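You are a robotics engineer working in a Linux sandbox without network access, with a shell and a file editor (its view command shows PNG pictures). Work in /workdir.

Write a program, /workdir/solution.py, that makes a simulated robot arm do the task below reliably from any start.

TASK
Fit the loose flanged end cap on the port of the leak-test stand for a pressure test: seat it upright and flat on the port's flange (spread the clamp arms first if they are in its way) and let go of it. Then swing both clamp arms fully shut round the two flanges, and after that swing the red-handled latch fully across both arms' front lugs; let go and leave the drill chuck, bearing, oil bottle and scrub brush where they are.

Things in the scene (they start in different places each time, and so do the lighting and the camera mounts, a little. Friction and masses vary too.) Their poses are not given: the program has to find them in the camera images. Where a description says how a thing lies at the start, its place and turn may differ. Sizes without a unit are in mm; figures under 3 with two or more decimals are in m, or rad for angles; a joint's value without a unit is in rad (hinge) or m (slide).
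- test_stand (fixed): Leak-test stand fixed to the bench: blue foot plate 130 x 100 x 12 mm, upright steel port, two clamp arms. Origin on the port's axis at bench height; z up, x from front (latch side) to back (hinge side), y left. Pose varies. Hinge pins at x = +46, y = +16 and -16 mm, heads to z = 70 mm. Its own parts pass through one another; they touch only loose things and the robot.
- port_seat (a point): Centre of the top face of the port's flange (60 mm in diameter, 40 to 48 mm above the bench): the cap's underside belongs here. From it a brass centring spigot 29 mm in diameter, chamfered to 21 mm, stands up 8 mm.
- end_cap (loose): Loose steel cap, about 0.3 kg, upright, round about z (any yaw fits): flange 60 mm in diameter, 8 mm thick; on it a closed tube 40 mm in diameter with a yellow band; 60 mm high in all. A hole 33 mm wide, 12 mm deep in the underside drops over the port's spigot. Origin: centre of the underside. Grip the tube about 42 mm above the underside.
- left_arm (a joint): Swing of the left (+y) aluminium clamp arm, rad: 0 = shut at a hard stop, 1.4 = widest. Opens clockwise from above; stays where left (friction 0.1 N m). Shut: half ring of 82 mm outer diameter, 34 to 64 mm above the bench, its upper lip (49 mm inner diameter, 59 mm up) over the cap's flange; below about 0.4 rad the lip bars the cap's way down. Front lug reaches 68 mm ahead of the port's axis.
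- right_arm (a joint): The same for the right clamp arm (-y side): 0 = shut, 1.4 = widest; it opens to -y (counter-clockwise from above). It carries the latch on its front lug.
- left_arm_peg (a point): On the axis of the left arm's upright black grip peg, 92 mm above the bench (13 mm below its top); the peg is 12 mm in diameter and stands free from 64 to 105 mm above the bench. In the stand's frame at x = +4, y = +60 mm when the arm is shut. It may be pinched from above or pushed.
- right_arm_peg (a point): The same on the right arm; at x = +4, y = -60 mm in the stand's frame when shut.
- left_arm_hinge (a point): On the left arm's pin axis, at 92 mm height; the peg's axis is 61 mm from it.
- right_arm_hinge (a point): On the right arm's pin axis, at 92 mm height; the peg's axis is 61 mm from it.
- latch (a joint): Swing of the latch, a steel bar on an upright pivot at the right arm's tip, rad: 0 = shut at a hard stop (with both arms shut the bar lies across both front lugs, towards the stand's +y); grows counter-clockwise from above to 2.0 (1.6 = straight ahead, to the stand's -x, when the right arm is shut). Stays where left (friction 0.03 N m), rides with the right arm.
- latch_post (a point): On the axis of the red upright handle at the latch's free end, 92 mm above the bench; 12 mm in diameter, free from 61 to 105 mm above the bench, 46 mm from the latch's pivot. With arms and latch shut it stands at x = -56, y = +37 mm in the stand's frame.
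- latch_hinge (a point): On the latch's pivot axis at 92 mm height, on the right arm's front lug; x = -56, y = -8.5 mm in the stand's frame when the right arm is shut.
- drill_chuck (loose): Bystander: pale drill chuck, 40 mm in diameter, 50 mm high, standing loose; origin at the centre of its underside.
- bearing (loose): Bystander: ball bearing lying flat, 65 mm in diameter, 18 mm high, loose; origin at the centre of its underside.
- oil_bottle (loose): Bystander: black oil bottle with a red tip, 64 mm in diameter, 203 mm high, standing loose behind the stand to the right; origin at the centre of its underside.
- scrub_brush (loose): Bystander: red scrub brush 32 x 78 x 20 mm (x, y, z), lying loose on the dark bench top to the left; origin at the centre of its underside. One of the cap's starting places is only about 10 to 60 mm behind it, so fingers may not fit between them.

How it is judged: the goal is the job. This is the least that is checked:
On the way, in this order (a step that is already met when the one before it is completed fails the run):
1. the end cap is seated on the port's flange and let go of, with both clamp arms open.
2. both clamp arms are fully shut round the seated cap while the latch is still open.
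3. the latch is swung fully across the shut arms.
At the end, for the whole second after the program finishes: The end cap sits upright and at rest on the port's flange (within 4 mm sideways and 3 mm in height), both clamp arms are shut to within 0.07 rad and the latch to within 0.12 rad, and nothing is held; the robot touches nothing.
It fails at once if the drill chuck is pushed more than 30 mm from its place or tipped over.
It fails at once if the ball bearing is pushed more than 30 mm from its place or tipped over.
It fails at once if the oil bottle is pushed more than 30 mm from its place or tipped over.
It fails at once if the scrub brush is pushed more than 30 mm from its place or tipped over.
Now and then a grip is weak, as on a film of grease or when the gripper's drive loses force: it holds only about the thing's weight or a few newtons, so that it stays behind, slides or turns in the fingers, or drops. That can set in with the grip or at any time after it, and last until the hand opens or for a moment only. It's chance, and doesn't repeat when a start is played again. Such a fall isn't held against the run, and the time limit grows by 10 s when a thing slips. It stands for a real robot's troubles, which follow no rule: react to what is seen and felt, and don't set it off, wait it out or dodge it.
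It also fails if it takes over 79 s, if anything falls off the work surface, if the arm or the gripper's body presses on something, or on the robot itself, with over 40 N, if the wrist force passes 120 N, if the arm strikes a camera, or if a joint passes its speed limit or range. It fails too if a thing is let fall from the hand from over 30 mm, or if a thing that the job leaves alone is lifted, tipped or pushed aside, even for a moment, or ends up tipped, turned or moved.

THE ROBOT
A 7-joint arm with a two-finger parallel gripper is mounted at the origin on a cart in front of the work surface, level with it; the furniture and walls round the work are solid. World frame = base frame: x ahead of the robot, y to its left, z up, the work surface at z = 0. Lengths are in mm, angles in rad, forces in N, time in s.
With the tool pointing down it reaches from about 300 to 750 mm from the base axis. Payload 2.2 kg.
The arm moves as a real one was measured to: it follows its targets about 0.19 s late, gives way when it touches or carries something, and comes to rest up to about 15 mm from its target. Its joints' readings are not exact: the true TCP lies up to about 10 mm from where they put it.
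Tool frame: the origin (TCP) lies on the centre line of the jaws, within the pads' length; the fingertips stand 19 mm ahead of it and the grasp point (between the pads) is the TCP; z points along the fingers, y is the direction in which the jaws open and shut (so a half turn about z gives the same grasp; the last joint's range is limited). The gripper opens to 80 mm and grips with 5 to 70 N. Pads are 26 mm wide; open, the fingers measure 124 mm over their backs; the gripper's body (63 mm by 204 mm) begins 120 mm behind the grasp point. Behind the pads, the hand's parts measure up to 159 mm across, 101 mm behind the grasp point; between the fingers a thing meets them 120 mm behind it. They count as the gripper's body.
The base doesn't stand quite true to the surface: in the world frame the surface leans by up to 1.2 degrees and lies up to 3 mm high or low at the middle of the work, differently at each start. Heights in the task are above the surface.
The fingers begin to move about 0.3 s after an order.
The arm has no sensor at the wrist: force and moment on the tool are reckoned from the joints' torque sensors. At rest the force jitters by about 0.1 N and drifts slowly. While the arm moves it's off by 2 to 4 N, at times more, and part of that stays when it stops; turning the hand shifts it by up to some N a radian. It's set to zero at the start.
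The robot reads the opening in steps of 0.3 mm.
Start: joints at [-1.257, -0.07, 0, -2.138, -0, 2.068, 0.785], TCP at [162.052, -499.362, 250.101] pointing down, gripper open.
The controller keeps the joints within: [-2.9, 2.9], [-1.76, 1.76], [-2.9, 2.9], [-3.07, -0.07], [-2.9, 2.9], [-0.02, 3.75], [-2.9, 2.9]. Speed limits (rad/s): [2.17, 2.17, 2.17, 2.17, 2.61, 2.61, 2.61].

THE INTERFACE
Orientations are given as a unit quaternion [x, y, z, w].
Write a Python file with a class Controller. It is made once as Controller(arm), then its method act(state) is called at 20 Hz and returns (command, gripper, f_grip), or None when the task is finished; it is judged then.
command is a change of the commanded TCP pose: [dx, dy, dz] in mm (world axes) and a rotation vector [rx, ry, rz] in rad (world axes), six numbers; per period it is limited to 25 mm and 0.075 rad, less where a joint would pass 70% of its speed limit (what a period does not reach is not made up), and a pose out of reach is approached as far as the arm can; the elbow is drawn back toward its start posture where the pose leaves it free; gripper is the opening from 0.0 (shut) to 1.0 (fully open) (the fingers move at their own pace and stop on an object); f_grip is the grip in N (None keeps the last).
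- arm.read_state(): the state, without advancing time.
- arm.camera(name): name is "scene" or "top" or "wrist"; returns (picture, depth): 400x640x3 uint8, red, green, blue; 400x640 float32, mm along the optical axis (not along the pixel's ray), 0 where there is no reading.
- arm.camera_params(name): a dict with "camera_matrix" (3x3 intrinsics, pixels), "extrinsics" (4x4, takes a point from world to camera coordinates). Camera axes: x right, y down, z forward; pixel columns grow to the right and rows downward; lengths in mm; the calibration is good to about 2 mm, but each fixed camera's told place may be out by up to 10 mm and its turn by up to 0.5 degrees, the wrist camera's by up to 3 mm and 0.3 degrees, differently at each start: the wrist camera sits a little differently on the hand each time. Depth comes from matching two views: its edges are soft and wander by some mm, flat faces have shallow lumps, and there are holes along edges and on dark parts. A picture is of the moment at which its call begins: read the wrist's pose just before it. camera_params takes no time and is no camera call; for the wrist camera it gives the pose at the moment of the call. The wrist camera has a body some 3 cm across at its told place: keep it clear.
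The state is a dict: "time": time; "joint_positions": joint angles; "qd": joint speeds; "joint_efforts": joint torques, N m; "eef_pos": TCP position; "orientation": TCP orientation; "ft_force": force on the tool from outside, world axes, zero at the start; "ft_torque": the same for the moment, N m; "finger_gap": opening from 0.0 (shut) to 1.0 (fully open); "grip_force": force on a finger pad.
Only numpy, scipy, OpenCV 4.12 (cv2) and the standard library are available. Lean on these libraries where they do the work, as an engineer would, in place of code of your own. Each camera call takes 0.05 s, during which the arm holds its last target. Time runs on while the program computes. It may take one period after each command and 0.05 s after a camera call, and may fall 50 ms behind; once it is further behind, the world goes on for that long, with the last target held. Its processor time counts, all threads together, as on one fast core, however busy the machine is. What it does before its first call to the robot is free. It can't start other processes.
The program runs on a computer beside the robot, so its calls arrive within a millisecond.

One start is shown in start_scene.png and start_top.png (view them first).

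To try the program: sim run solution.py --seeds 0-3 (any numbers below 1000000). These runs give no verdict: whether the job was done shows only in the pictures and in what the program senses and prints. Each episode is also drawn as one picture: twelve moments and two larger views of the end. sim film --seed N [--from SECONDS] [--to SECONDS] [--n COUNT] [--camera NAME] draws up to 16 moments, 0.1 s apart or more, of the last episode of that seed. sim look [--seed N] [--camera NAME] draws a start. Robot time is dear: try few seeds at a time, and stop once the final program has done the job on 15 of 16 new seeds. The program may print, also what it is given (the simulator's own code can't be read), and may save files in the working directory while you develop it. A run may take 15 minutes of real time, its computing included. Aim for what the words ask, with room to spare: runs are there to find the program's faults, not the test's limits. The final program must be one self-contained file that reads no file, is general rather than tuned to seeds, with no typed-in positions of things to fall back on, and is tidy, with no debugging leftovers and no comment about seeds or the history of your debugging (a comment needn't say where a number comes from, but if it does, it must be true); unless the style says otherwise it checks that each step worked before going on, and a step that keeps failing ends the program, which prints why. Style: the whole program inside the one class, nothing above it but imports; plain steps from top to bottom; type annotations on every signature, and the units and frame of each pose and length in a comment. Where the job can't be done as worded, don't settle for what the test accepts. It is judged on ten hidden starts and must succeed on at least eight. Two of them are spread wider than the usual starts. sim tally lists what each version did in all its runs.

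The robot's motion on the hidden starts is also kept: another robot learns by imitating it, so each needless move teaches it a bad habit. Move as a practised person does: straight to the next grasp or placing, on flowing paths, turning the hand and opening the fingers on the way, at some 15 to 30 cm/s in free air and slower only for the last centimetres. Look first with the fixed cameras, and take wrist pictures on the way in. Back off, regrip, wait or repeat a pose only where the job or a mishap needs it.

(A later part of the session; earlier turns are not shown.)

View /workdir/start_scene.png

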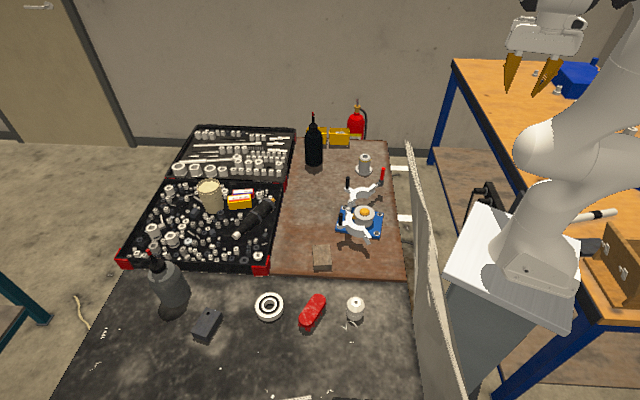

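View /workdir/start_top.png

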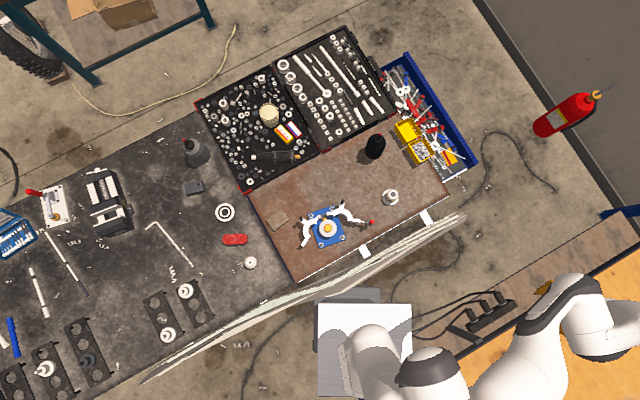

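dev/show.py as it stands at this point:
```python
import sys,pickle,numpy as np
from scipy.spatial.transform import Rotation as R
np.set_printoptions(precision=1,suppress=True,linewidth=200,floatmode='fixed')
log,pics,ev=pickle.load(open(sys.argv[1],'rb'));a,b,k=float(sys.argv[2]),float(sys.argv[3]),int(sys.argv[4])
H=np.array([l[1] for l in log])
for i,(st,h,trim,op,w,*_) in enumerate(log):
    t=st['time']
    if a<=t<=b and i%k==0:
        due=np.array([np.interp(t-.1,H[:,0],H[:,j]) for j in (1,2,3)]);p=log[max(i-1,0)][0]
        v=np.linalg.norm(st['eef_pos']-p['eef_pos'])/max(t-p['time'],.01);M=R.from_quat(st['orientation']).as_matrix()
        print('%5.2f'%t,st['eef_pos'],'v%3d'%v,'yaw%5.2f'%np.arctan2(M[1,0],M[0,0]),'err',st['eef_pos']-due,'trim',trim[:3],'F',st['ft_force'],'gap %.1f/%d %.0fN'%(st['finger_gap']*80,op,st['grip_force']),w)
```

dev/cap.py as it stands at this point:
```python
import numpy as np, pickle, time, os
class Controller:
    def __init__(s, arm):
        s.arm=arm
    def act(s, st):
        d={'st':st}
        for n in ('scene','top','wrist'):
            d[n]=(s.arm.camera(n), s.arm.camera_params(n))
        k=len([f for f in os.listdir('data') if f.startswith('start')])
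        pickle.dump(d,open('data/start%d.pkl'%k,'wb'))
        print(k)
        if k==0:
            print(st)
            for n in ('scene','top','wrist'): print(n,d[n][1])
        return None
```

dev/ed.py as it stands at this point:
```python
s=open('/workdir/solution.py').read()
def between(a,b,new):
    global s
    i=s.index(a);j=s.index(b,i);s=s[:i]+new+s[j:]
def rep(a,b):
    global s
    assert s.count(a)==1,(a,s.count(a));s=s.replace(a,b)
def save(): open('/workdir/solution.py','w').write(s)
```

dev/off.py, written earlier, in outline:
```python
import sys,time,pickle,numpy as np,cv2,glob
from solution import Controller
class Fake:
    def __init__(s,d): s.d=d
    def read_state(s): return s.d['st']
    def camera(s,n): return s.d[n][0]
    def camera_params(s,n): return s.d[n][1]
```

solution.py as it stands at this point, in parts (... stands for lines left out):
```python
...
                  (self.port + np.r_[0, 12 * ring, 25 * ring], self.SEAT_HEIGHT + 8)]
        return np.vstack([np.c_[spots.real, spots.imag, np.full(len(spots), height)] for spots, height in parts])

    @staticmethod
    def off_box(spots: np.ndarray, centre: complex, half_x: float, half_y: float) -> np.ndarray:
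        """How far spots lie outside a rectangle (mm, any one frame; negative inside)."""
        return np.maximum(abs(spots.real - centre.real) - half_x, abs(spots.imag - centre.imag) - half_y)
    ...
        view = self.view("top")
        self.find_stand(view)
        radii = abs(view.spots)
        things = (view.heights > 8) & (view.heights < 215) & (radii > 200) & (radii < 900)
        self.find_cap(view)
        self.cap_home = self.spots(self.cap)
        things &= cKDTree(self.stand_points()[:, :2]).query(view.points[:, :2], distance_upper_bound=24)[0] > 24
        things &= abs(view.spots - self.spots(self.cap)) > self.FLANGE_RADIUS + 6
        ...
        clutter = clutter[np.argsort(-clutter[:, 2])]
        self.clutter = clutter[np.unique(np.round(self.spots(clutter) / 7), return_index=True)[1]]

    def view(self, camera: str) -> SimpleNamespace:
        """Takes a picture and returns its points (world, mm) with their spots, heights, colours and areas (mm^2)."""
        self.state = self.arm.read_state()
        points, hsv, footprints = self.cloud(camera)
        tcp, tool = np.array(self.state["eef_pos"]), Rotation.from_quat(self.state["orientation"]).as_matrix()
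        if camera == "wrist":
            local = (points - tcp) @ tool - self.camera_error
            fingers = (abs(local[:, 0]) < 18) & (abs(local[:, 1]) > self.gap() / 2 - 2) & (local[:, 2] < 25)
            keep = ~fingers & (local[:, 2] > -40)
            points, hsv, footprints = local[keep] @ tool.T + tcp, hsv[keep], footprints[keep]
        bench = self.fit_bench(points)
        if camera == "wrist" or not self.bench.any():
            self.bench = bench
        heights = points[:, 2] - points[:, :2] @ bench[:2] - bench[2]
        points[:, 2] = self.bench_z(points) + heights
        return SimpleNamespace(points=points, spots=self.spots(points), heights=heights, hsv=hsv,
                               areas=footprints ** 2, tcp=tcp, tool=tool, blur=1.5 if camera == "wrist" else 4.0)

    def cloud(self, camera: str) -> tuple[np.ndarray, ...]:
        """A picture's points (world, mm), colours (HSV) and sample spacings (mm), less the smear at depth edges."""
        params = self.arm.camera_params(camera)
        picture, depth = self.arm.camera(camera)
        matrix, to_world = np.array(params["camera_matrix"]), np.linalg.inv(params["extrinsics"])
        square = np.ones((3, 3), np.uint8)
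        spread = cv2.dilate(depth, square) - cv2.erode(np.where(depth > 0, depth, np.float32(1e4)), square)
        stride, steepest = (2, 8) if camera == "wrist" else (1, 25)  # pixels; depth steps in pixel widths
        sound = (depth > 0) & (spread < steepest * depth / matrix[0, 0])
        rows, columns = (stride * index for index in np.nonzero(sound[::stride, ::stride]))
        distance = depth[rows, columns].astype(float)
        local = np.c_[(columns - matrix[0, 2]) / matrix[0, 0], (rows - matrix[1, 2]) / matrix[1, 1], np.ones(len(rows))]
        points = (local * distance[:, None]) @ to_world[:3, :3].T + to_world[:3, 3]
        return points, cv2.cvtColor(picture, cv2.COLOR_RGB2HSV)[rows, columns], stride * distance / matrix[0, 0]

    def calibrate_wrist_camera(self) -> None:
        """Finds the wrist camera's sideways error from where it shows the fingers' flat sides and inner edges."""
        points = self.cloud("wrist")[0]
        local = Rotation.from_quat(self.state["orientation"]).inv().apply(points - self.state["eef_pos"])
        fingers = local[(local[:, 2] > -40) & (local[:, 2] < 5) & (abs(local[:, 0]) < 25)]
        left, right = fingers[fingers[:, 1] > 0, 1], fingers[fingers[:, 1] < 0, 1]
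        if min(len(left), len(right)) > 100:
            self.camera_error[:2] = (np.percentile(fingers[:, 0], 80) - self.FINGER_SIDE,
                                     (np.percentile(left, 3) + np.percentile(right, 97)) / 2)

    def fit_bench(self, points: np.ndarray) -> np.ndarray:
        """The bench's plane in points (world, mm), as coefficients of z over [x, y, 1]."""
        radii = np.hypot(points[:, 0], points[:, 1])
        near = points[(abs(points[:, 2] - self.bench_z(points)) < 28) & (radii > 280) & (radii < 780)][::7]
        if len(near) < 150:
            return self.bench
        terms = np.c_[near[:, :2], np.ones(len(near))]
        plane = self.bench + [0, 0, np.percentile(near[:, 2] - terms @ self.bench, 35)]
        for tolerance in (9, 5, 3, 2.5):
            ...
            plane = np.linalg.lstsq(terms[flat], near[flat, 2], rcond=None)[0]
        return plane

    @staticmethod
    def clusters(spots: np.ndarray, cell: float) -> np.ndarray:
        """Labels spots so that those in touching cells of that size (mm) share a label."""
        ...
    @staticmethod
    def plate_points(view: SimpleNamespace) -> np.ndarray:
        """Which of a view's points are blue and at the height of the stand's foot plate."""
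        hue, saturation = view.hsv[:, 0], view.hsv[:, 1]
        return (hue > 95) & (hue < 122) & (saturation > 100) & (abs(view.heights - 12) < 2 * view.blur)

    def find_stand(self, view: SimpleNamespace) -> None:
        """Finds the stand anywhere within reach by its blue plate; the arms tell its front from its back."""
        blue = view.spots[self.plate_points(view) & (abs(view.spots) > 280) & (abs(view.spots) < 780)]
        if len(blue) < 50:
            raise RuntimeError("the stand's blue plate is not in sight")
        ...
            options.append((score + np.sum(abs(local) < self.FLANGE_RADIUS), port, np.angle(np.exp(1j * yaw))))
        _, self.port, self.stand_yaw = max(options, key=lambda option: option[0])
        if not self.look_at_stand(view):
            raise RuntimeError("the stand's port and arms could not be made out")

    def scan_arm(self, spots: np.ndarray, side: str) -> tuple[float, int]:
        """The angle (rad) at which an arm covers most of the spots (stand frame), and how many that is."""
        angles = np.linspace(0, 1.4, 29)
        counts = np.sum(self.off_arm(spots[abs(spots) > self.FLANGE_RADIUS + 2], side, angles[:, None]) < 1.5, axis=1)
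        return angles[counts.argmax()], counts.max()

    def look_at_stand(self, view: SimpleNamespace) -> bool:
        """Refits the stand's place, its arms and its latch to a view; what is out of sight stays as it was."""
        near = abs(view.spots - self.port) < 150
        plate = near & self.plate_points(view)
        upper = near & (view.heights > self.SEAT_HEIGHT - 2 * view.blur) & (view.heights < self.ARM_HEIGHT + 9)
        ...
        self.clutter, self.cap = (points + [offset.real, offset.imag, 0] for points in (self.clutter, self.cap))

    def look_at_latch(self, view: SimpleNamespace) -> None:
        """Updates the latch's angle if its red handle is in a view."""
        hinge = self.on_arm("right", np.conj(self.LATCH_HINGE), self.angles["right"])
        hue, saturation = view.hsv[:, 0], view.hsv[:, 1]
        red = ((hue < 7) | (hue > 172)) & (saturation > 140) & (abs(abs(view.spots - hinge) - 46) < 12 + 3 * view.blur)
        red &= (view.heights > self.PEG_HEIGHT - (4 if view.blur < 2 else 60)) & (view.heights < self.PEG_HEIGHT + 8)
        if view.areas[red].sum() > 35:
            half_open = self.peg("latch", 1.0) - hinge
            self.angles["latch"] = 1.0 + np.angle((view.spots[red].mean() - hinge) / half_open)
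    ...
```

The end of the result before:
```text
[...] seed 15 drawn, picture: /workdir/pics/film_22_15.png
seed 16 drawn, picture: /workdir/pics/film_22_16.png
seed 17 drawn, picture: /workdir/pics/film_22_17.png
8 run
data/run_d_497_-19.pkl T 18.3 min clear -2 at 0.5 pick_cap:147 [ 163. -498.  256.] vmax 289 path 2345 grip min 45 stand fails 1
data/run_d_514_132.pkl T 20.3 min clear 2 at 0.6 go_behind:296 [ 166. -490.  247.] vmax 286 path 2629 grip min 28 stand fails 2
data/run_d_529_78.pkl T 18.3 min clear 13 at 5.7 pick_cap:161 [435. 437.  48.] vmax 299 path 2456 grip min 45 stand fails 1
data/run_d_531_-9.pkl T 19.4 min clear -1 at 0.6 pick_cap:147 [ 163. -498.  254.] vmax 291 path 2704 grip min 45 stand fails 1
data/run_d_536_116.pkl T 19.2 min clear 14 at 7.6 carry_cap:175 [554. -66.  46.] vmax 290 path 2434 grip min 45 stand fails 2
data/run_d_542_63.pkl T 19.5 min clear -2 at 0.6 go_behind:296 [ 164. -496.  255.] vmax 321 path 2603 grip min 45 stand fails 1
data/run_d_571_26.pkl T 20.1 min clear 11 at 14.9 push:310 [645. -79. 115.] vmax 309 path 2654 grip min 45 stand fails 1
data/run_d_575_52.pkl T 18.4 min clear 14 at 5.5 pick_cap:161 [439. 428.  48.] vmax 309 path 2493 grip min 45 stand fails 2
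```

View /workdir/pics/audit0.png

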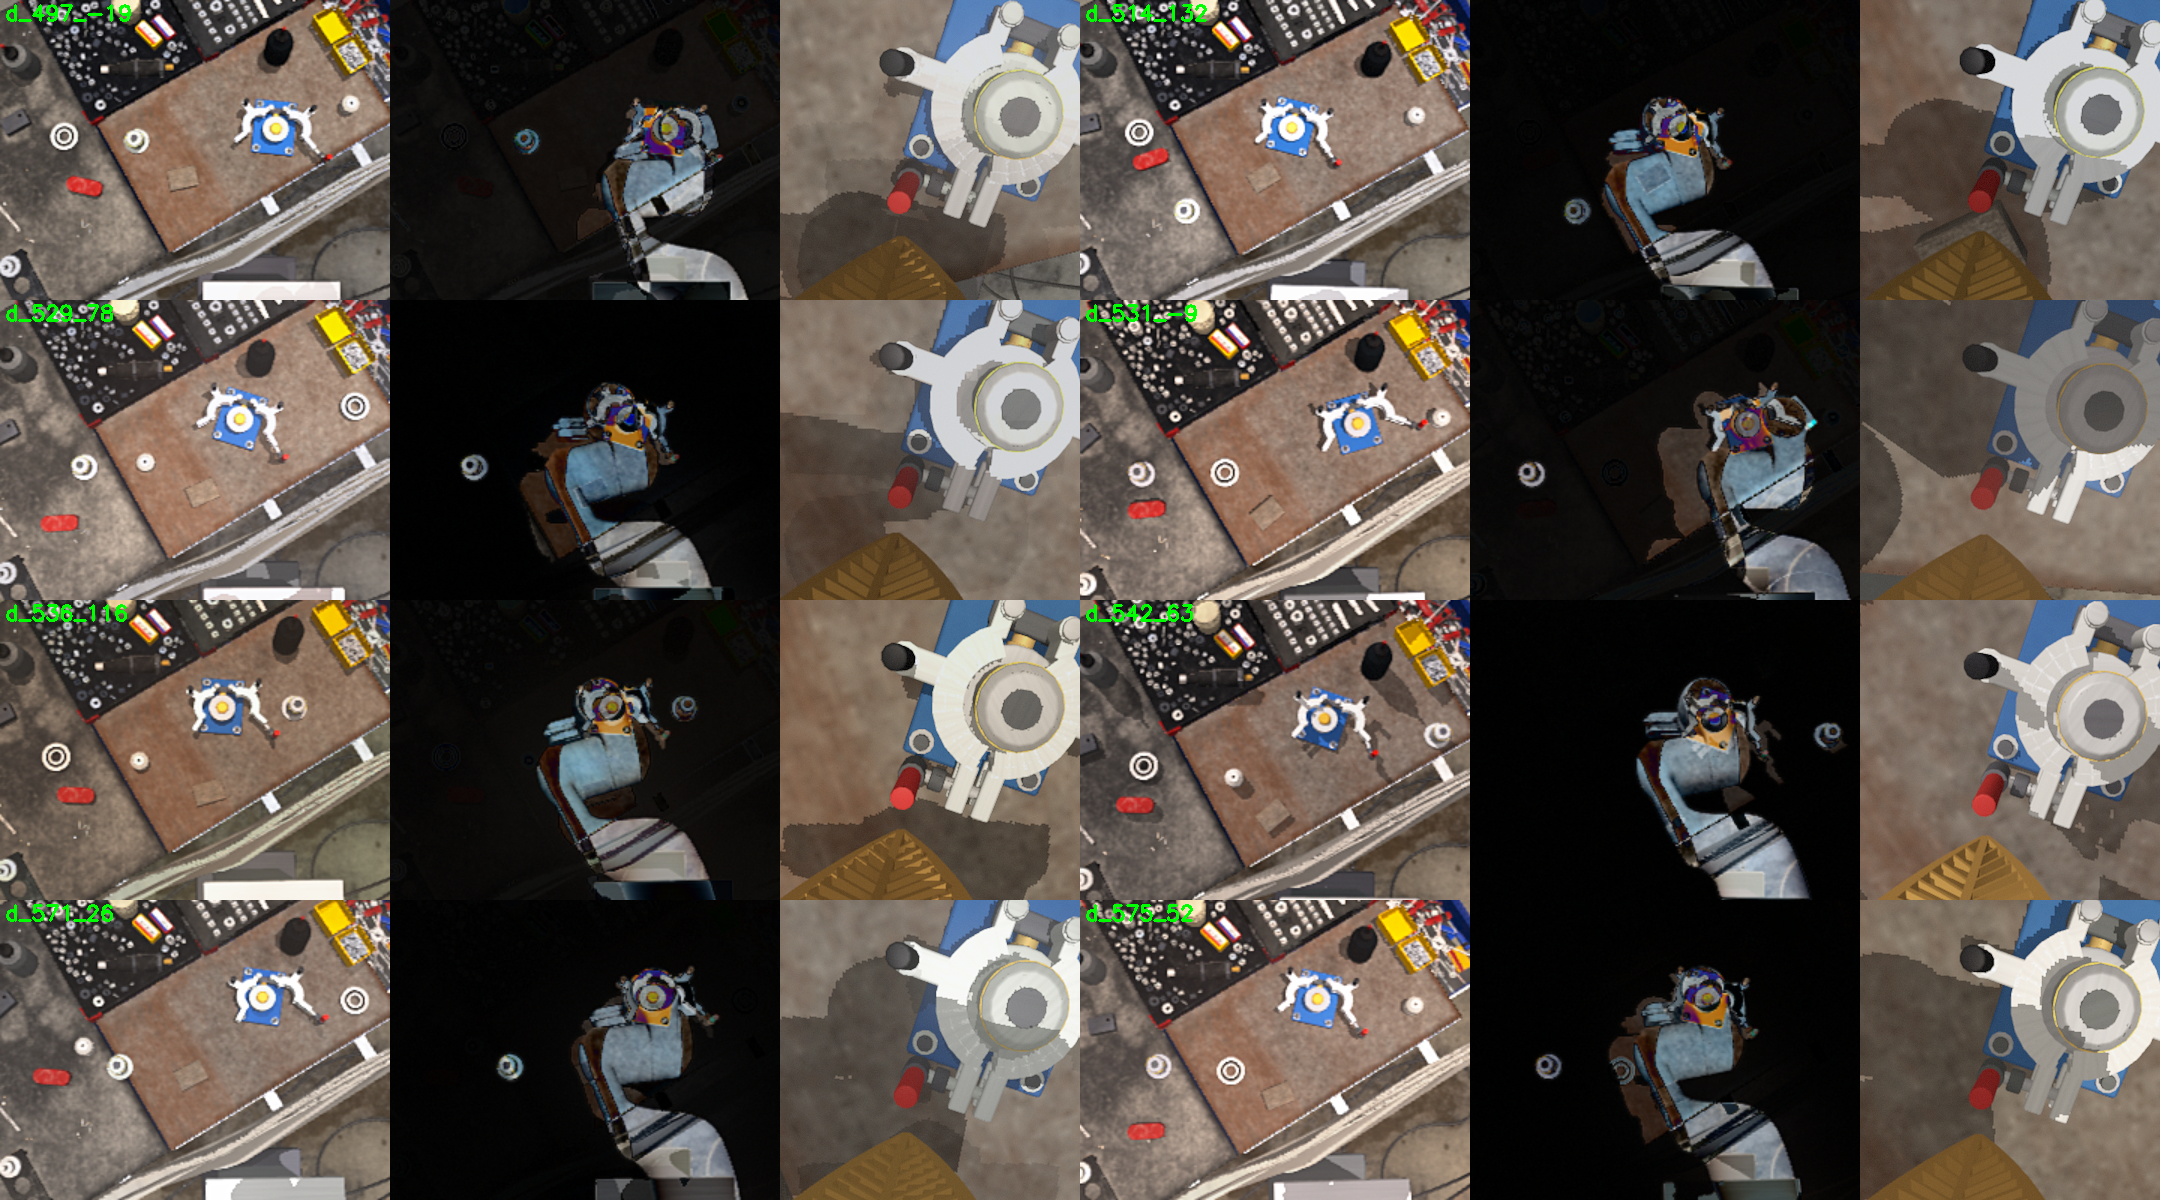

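```bash
cd /workdir; export OPENBLAS_NUM_THREADS=1; python3 dev/show.py data/run_d_514_132.pkl 6.5 11 2 | cut -c1-40,100-; cat > dev/cap.py <<'E'
import numpy as np, pickle
class Controller:
    def __init__(s, arm): s.arm=arm
    def act(s, st):
        d={'st':st}
        for n in ('top','wrist'): d[n]=(s.arm.camera(n), s.arm.camera_params(n))
        k='%d'%abs(d['top'][1]['extrinsics'][:3,3].sum()*100); pickle.dump(d,open('data/t_%s.pkl'%k,'wb')); print(k)
E
sim run dev/cap.py --seeds 100-139 | grep -v -e peaks -e printed | paste - - | awk '{print $2,$NF}' > data/seeds.txt; head -3 data/seeds.txt
cat > dev/e3.py <<'E'
from ed import *
rep("""        things = (view.heights > 8) & (view.heights < 215) & (radii > 200) & (radii < 900)
""","""        things = (view.heights > 8) & (view.heights < 215) & (radii > 200) & (radii < 900)
        things &= abs(view.spots - self.spots(view.tcp)) > 150  # not the robot's own hand
""")
rep("""        points, hsv, footprints = self.cloud(camera)
        tcp""","""        params = self.arm.camera_params(camera)
        picture, depth = self.arm.camera(camera)
        picture = cv2.cvtColor(picture, cv2.COLOR_RGB2HSV)
        points, pixels, areas = self.cloud(depth, params, close=camera == "wrist")
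        hsv = picture[pixels]
        tcp""")
between("    def view(","    def fit_bench(",'''    def view(self, camera: str) -> SimpleNamespace:
        """Takes a picture; returns its points (world, mm) with their spots, heights, colours and areas (mm^2)."""
        self.state = self.arm.read_state()
        tcp, tool = np.array(self.state["eef_pos"]), Rotation.from_quat(self.state["orientation"]).as_matrix()
        points, pixels, areas, picture, projection = self.cloud(camera)
        if camera == "wrist":
            local = (points - tcp) @ tool - self.camera_error  # tool frame
            fingers = (abs(local[:, 0]) < 18) & (abs(local[:, 1]) > self.gap() / 2 - 2) & (local[:, 2] < 25)
            keep = ~fingers & (local[:, 2] > -40)
            points, pixels, areas = local[keep] @ tool.T + tcp, pixels[keep], areas[keep]
        bench = self.fit_bench(points)
        if camera == "wrist" or not self.bench.any():
            self.bench = bench
        heights = points[:, 2] - points[:, :2] @ bench[:2] - bench[2]
        points[:, 2] = self.bench_z(points) + heights
        hue, saturation, _ = cv2.split(cv2.cvtColor(picture, cv2.COLOR_RGB2HSV))
        red = ((hue < 7) | (hue > 172)) & (saturation > 140)
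        blue = (hue > 95) & (hue < 122) & (saturation > 100)
        blur = 1.5 if camera == "wrist" else 4.0  # mm, how sharp the camera's depth is
        return SimpleNamespace(points=points, spots=self.spots(points), heights=heights, areas=areas, blur=blur,
                               red=red.flat[pixels], plate=blue.flat[pixels] & (abs(heights - 12) < 2 * blur),
                               red_picture=red, projection=projection, tcp=tcp, tool=tool)

    def cloud(self, camera: str) -> tuple[np.ndarray, ...]:
        """Takes a picture; returns its points (world, mm) less the smear at depth edges, their flat pixel indices
        and areas (mm^2), the picture itself and the matrix that projects world points into it."""
        params = self.arm.camera_params(camera)
        picture, depth = self.arm.camera(camera)
        matrix, to_camera = np.array(params["camera_matrix"]), np.array(params["extrinsics"])
        square = np.ones((3, 3), np.uint8)
        steps = cv2.dilate(depth, square) - cv2.erode(np.where(depth > 0, depth, np.float32(1e4)), square)
        stride, steepest = (2, 8) if camera == "wrist" else (1, 25)  # pixels; depth step in pixel widths
        sound = (depth > 0) & (steps < steepest * depth / matrix[0, 0])
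        rows, columns = (stride * index for index in np.nonzero(sound[::stride, ::stride]))
        distances = depth[rows, columns].astype(float)
        local = np.c_[columns, rows, np.ones(len(rows))] @ np.linalg.inv(matrix).T * distances[:, None]
        return ((local - to_camera[:3, 3]) @ to_camera[:3, :3], rows * depth.shape[1] + columns,
                (stride * distances / matrix[0, 0]) ** 2, picture, matrix @ to_camera[:3])

    def calibrate_wrist_camera(self) -> None:
        """Finds the wrist camera's sideways error from where it shows the fingers' flat sides and inner edges."""
        points = self.cloud("wrist")[0]
        local = Rotation.from_quat(self.state["orientation"]).inv().apply(points - self.state["eef_pos"])
        fingers = local[(local[:, 2] > -40) & (local[:, 2] < 5) & (abs(local[:, 0]) < 25)]
        left, right = fingers[fingers[:, 1] > 0, 1], fingers[fingers[:, 1] < 0, 1]
        if min(len(left), len(right)) > 100:
            self.camera_error[:2] = (np.percentile(fingers[:, 0], 80) - self.FINGER_SIDE,
                                     (np.percentile(left, 3) + np.percentile(right, 97)) / 2)

''')
between("    @staticmethod\n    def plate_points","    def find_stand(","")
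s=None
import ed
ed.s=ed.s.replace("self.plate_points(view)","view.plate")
rep("""            raise RuntimeError("the stand's port and arms could not be made out")
""","""            raise RuntimeError("the stand's port and arms could not be made out")

        # From afar the latch's thin handle has no sound depth, so it is looked for by its colour along its arc.
        angles = np.linspace(0, 2, 81)
        handles = np.array([self.at_height(np.r_[self.xy(self.peg("latch", a)), 0], 90) for a in angles])
        pixels = np.c_[handles, np.ones(len(angles))] @ view.projection.T
        redness = ndimage.map_coordinates(cv2.GaussianBlur(view.red_picture.astype(np.float32), (0, 0), 2),
                                          (pixels[:, 1::-1] / pixels[:, 2:]).T, order=1)
        self.angles["latch"] = angles[redness.argmax()]
""")
between("        hue, saturation = view.hsv","        if view.areas[red]","""        red = view.red & (abs(abs(view.spots - hinge) - 46) < 15) & (abs(view.heights - self.PEG_HEIGHT) < 4)
""")
rep("if its red handle is in a view","if the top of its red handle is in a view")
save()
E
python3 dev/e3.py; cat > dev/many.py <<'E'
from off import *
seeds={l.split()[1]:l.split()[0] for l in open('data/seeds.txt') if len(l.split())==2};E=[];T=[]
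for fn in sorted(glob.glob('data/t_*')):
    f=Fake(pickle.load(open(fn,'rb')));c=Controller(f);k=seeds.get(fn[7:-4])
    try: c.survey()
    except RuntimeError as e: print(k,'FAIL',e);continue
    m=c.misfit.copy();b=m.min();m[abs(c.mspots-c.spots(c.cap))<40]=99;E.append(c.camera_error)
    g=c.choose_grasp();things=np.vstack([c.clutter,c.stand_points()])
    rooms=[min(c.clearance(p,0,c.clutter) for p in c.push_path(l,0)) for l in ('left','right')]
    bot=c.clutter[(c.clutter[:,2]>100)&(abs(c.spots(c.clutter)-c.port)<300)&(abs(c.spots(c.clutter))>550)];d=abs(c.spots(bot)-c.peg('right',c.angles['right'])).min() if len(bot) else 0
    print(k,np.round(c.port),'%5.2f'%c.stand_yaw,np.array(list(c.angles.values())),c.cap.round()[:2],'misfit %.1f/%.1f'%(b,m.min()),'grasp %.2f room %.0f'%(g[3],c.clearance(g,64,things)),'push room',np.round(rooms),'peg-bottle %.0f'%d,'seat room %.0f'%c.clearance(c.at_height(np.r_[c.xy(c.port),0,c.stand_yaw,0,0],90),60,c.clutter))
    (im,_),p=f.d['top'];P=p['camera_matrix']@p['extrinsics'][:3];I=cv2.resize(im[110:310,190:450,::-1],None,fx=1.5,fy=1.5)
    for q in np.vstack([c.stand_points()[::2],np.r_[c.cap[:2],60]]):
        u=P@np.r_[q[:2],q[2]+c.bench_z(q),1];cv2.circle(I,(int((u[0]/u[2]-190)*1.5),int((u[1]/u[2]-110)*1.5)),1,(0,200,0),-1)
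    cv2.putText(I,str(k),(5,20),0,.7,(0,255,0),2);T.append(I)
print(np.mean(E,0),np.min(E,0),np.max(E,0))
for n in (0,1): cv2.imwrite('pics/many%d.png'%n,np.vstack([np.hstack(T[i:i+5]) for i in range(20*n,20*n+20,5)]))
E
python3 dev/many.py | sort
```

View /workdir/pics/many0.png

View /workdir/pics/many1.png

```text
 6.52 [325.7 364.5 108.2] v158 yaw 0.30 gap 64.1/64 0N pick_cap:147
 6.67 [322.6 365.1  85.9] v146 yaw 0.30 gap 64.1/64 0N pick_cap:159
 6.77 [321.0 367.0  75.6] v 96 yaw 0.30 gap 64.1/64 0N pick_cap:159
 6.87 [322.5 368.3  66.8] v 90 yaw 0.30  64.1/64 0N pick_cap:159
 6.97 [323.0 368.2  57.3] v 96 yaw 0.30  64.1/64 0N pick_cap:159
 7.07 [321.9 368.6  48.9] v 78 yaw 0.30 gap 64.1/0 0N pick_cap:161
 7.17 [321.4 369.3  44.3] v 35 yaw 0.30 gap 64.1/0 0N pick_cap:161
 7.27 [322.1 369.1  43.5] v  9 yaw 0.30 gap 64.1/0 0N pick_cap:161
 7.37 [322.3 368.8  43.3] v  2 yaw 0.30 8] gap 61.9/0 0N pick_cap:161
 7.47 [322.1 368.8  43.1] v  3 yaw 0.31 4] gap 53.3/0 0N pick_cap:161
 7.57 [321.9 368.8  42.9] v  2 yaw 0.31 9] gap 43.4/0 0N pick_cap:161
 7.67 [322.0 368.6  42.8] v  0 yaw 0.31 7] gap 37.0/0 45N carry_cap:175
 7.77 [322.1 368.7  43.1] v  4 yaw 0.30 1] gap 37.0/0 45N carry_cap:175
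 7.87 [321.2 368.3  45.3] v 35 yaw 0.30 9] gap 36.4/0 29N carry_cap:175
 7.97 [321.3 367.6  53.3] v 97 yaw 0.30 9] gap 36.4/0 28N carry_cap:175
 8.07 [323.3 367.1  67.5] v156 yaw 0.30 3] gap 36.4/0 28N carry_cap:184
 8.22 [325.4 365.5  90.8] v141 yaw 0.30 gap 36.4/0 28N carry_cap:177
 8.32 [330.1 355.8 100.4] v165 yaw 0.28 7] gap 36.4/0 28N carry_cap:177
 8.42 [343.1 336.7 104.9] v257 yaw 0.24 6] gap 36.4/0 28N carry_cap:177
 8.52 [361.2 315.4 107.6] v281 yaw 0.19 1] gap 36.4/0 28N carry_cap:177
 8.62 [378.2 295.7 109.8] v254 yaw 0.15 0] gap 36.4/0 28N carry_cap:177
 8.72 [392.6 276.6 112.0] v236 yaw 0.11 2] gap 36.4/0 28N carry_cap:177
 8.82 [407.7 258.4 115.8] v243 yaw 0.06 4] gap 36.4/0 28N carry_cap:184
 8.97 [432.4 230.7 123.8] v241 yaw 0.00 6] gap 36.4/0 28N carry_cap:177
 9.07 [447.4 212.0 126.7] v247 yaw-0.04 0] gap 36.4/0 28N carry_cap:177
 9.22 [471.0 180.8 128.6] v262 yaw-0.11 3] gap 36.4/0 28N carry_cap:177
 9.32 [485.5 163.0 130.3] v225 yaw-0.15 6] gap 36.4/0 28N carry_cap:177
 9.47 [508.3 136.9 133.8] v230 yaw-0.22 2] gap 36.4/0 28N seat_cap:194
 9.57 [518.8 124.3 132.9] v141 yaw-0.24 3] gap 36.4/0 28N seat_cap:194
 9.67 [524.1 119.9 127.5] v 79 yaw-0.25 5] gap 36.4/0 28N seat_cap:197
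 9.77 [525.4 120.4 120.1] v 77 yaw-0.25 6] gap 36.4/0 28N seat_cap:197
 9.87 [524.0 120.9 112.7] v 73 yaw-0.24 7] gap 36.4/0 28N seat_cap:197
 9.97 [522.8 120.6 107.1] v 50 yaw-0.24 9] gap 36.4/0 28N seat_cap:197
10.07 [523.2 120.4 103.2] v 37 yaw-0.24 3] gap 36.4/0 28N seat_cap:197
10.17 [523.8 120.5  99.3] v 40 yaw-0.24 gap 36.4/0 28N seat_cap:197
10.27 [523.5 120.9  96.1] v 24 yaw-0.24 gap 36.7/60 28N let_go:217
10.37 [523.5 121.0  96.0] v  0 yaw-0.24 gap 36.7/60 28N let_go:217
10.47 [523.5 121.0  96.0] v  0 yaw-0.24 gap 36.7/60 28N let_go:217
10.57 [523.5 121.0  96.0] v  0 yaw-0.24 gap 38.8/60 3N let_go:217
10.67 [523.6 120.7  96.0] v  4 yaw-0.24 gap 47.4/60 0N seat_cap:205
10.77 [523.3 120.2  95.7] v  8 yaw-0.24 6] gap 56.7/60 0N seat_cap:205
10.87 [520.8 119.6  95.2] v 27 yaw-0.25 4] gap 59.5/60 0N seat_cap:205
100: 201965
101: 204415
102: 209532
100: (518-3j) -0.31 [1.06 0.99 1.58] [387. 447.] misfit 8.6/24.6 grasp 0.87 room 20 push room [15. 34.] peg-bottle 122 seat room 47
101: (533+78j)  0.06 [0.55 1.1  1.58] [ 495. -159.] misfit 15.1/23.5 grasp -0.72 room 14 push room [53. 22.] peg-bottle 73 seat room 46
102: (588+13j) -0.13 [0.85 0.94 1.62] [501. 510.] misfit 13.0/23.2 grasp 0.53 room 15 push room [34. 15.] peg-bottle 60 seat room 33
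103: (482+13j)  0.26 [1.02 0.82 1.3 ] [447. 276.] misfit 10.9/20.8 grasp 0.41 room 15 push room [56. 55.] peg-bottle 132 seat room 49
104: (510+146j) -0.24 [0.62 1.02 1.53] [396. 444.] misfit 13.1/19.8 grasp 0.30 room 13 push room [29. 32.] peg-bottle 90 seat room 49
105: (489+100j) -0.01 [0.61 0.88 1.6 ] [657. -93.] misfit 11.9/24.1 grasp -0.08 room 9 push room [56. 52.] peg-bottle 116 seat room 48
106: (526+51j) -0.01 [1.1  0.83 1.3 ] [495. 486.] misfit 12.6/21.5 grasp 0.18 room 12 push room [35. 36.] peg-bottle 88 seat room 50
107: (503+29j)  0.16 [0.69 0.81 1.35] [381. 264.] misfit 11.7/23.9 grasp 1.18 room 19 push room [55. 47.] peg-bottle 97 seat room 46
108: (560+90j) -0.10 [0.52 0.83 1.33] [390. 252.] misfit 10.2/23.8 grasp 0.84 room 21 push room [32. 32.] peg-bottle 83 seat room 51
109: (552+78j) -0.11 [0.78 0.84 1.23] [354. 279.] misfit 9.1/23.1 grasp 0.48 room 16 push room [32. 24.] peg-bottle 67 seat room 43
110: (462+51j)  0.02 [0.54 1.03 1.25] [423. 438.] misfit 11.5/21.8 grasp 0.61 room 20 push room [57. 43.] peg-bottle 100 seat room 52
111: (523+75j)  0.12 [0.91 0.79 1.68] [ 534. -120.] misfit 11.3/25.7 grasp -0.25 room 19 push room [43. 23.] peg-bottle 66 seat room 47
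112: (556+102j) -0.33 [0.38 0.95 1.55] [462. 462.] misfit 11.6/26.2 grasp 0.23 room 12 push room [38. 13.] peg-bottle 76 seat room 43
113: (475-10j)  0.08 [0.66 1.08 1.43] [ 597. -222.] misfit 10.9/22.2 grasp 0.06 room 16 push room [58. 59.] peg-bottle 143 seat room 51
114: (506-30j)  0.13 [0.76 1.02 1.33] [453. 327.] misfit 11.1/24.3 grasp 0.78 room 18 push room [57. 37.] peg-bottle 95 seat room 48
115: (432+11j)  0.23 [0.33 0.82 1.6 ] [ 639. -111.] misfit 14.7/18.6 grasp 0.03 room 8 push room [53. 58.] peg-bottle 165 seat room 48
116: (567+100j)  0.32 [0.73 0.99 1.25] [ 564. -168.] misfit 10.5/23.0 grasp 0.01 room 33 push room [35. 10.] peg-bottle 93 seat room 46
117: (493+39j) -0.11 [0.71 0.87 1.62] [294. 351.] misfit 11.4/23.8 grasp 1.58 room 24 push room [39. 29.] peg-bottle 92 seat room 49
118: (560+103j) -0.20 [0.76 0.8  1.55] [ 513. -138.] misfit 15.3/24.7 grasp -0.23 room 14 push room [32. 18.] peg-bottle 58 seat room 49
119: (580+91j) -0.24 [0.93 0.79 1.48] [429. 195.] misfit 8.5/20.3 grasp 0.10 room 24 push room [29.  7.] peg-bottle 51 seat room 29
120: (491-21j)  0.10 [0.76 0.96 1.48] [438. 393.] misfit 9.2/25.0 grasp -0.18 room 22 push room [46. 21.] peg-bottle 73 seat room 48
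121: (505+151j)  0.07 [0.78 1.03 1.35] [543. -72.] misfit 12.7/24.6 grasp -0.03 room 13 push room [36. 35.] peg-bottle 121 seat room 46
122: (496+99j) -0.20 [1.01 0.95 1.6 ] [ 513. -210.] misfit 12.8/22.4 grasp -0.89 room 19 push room [37. 28.] peg-bottle 84 seat room 50
123: (504-42j) -0.21 [0.47 1.05 1.55] [423. 207.] misfit 10.6/19.0 grasp -0.88 room 22 push room [45. 27.] peg-bottle 161 seat room 53
124: (483+169j)  0.16 [0.83 1.08 1.25] [660. -99.] misfit 15.3/22.7 grasp 0.20 room 13 push room [55. 57.] peg-bottle 167 seat room 50
125: (498+201j) -0.21 [0.41 1.03 1.6 ] [516. -84.] misfit 10.7/16.9 grasp 0.41 room 21 push room [35. 36.] peg-bottle 145 seat room 50
126: (472+160j)  0.37 [0.41 0.81 1.58] [414. 519.] misfit 11.8/26.1 grasp -0.17 room 25 push room [59. 57.] peg-bottle 0 seat room 46
127: (458+100j)  0.28 [0.56 0.97 1.7 ] [480. 492.] misfit 13.1/23.8 grasp 0.34 room 15 push room [50. 44.] peg-bottle 146 seat room 49
128: (569+51j) -0.02 [0.41 0.95 1.65] [537. 174.] misfit 8.5/24.8 grasp 0.34 room 11 push room [42.  8.] peg-bottle 42 seat room 49
129: (410+70j)  0.29 [0.91 1.03 1.6 ] [378. 270.] misfit 10.0/24.3 grasp -0.14 room 18 push room [54. 37.] peg-bottle 139 seat room 50
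130: (538+68j) -0.07 [0.91 0.94 1.2 ] [465. 519.] misfit 13.7/25.4 grasp 0.58 room 12 push room [37. 13.] peg-bottle 64 seat room 46
131: (469+23j) -0.26 [0.36 1.09 1.73] [465. 177.] misfit 11.2/19.7 grasp 0.05 room 14 push room [60. 52.] peg-bottle 148 seat room 48
132: (530+177j)  0.28 [1.   0.97 1.45] [399. 450.] misfit 11.5/24.1 grasp 0.56 room 14 push room [25. 36.] peg-bottle 159 seat room 47
133: (516+78j)  0.06 [0.78 0.85 1.65] [468. 420.] misfit 11.0/24.2 grasp -0.41 room 16 push room [56. 29.] peg-bottle 91 seat room 49
134: (544-3j)  0.22 [0.56 0.98 1.65] [501. 180.] misfit 10.3/25.0 grasp 1.28 room 24 push room [56.  6.] peg-bottle 42 seat room 41
135: (458+105j)  0.35 [0.49 0.84 1.7 ] [ 600. -120.] misfit 14.9/27.4 grasp 0.07 room 12 push room [52. 57.] peg-bottle 189 seat room 45
136: (482+99j) -0.09 [0.98 0.93 1.73] [498. 498.] misfit 13.2/22.5 grasp 0.55 room 15 push room [57. 47.] peg-bottle 151 seat room 48
137: (507+111j)  0.10 [0.69 0.92 1.5 ] [639. -75.] misfit 14.3/25.6 grasp 0.39 room 13 push room [51. 36.] peg-bottle 78 seat room 50
138: (517+86j)  0.32 [1.   0.95 1.55] [447. 459.] misfit 11.6/24.9 grasp 0.56 room 14 push room [54. 13.] peg-bottle 60 seat room 47
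139: (520+171j) -0.28 [1.09 0.83 1.6 ] [ 606. -114.] misfit 12.9/24.1 grasp -0.23 room 14 push room [17. 60.] peg-bottle 168 seat room 51
[0.58 0.88 0.  ] [-2.28 -2.56  0.  ] [3.36 3.43 0.  ]
```

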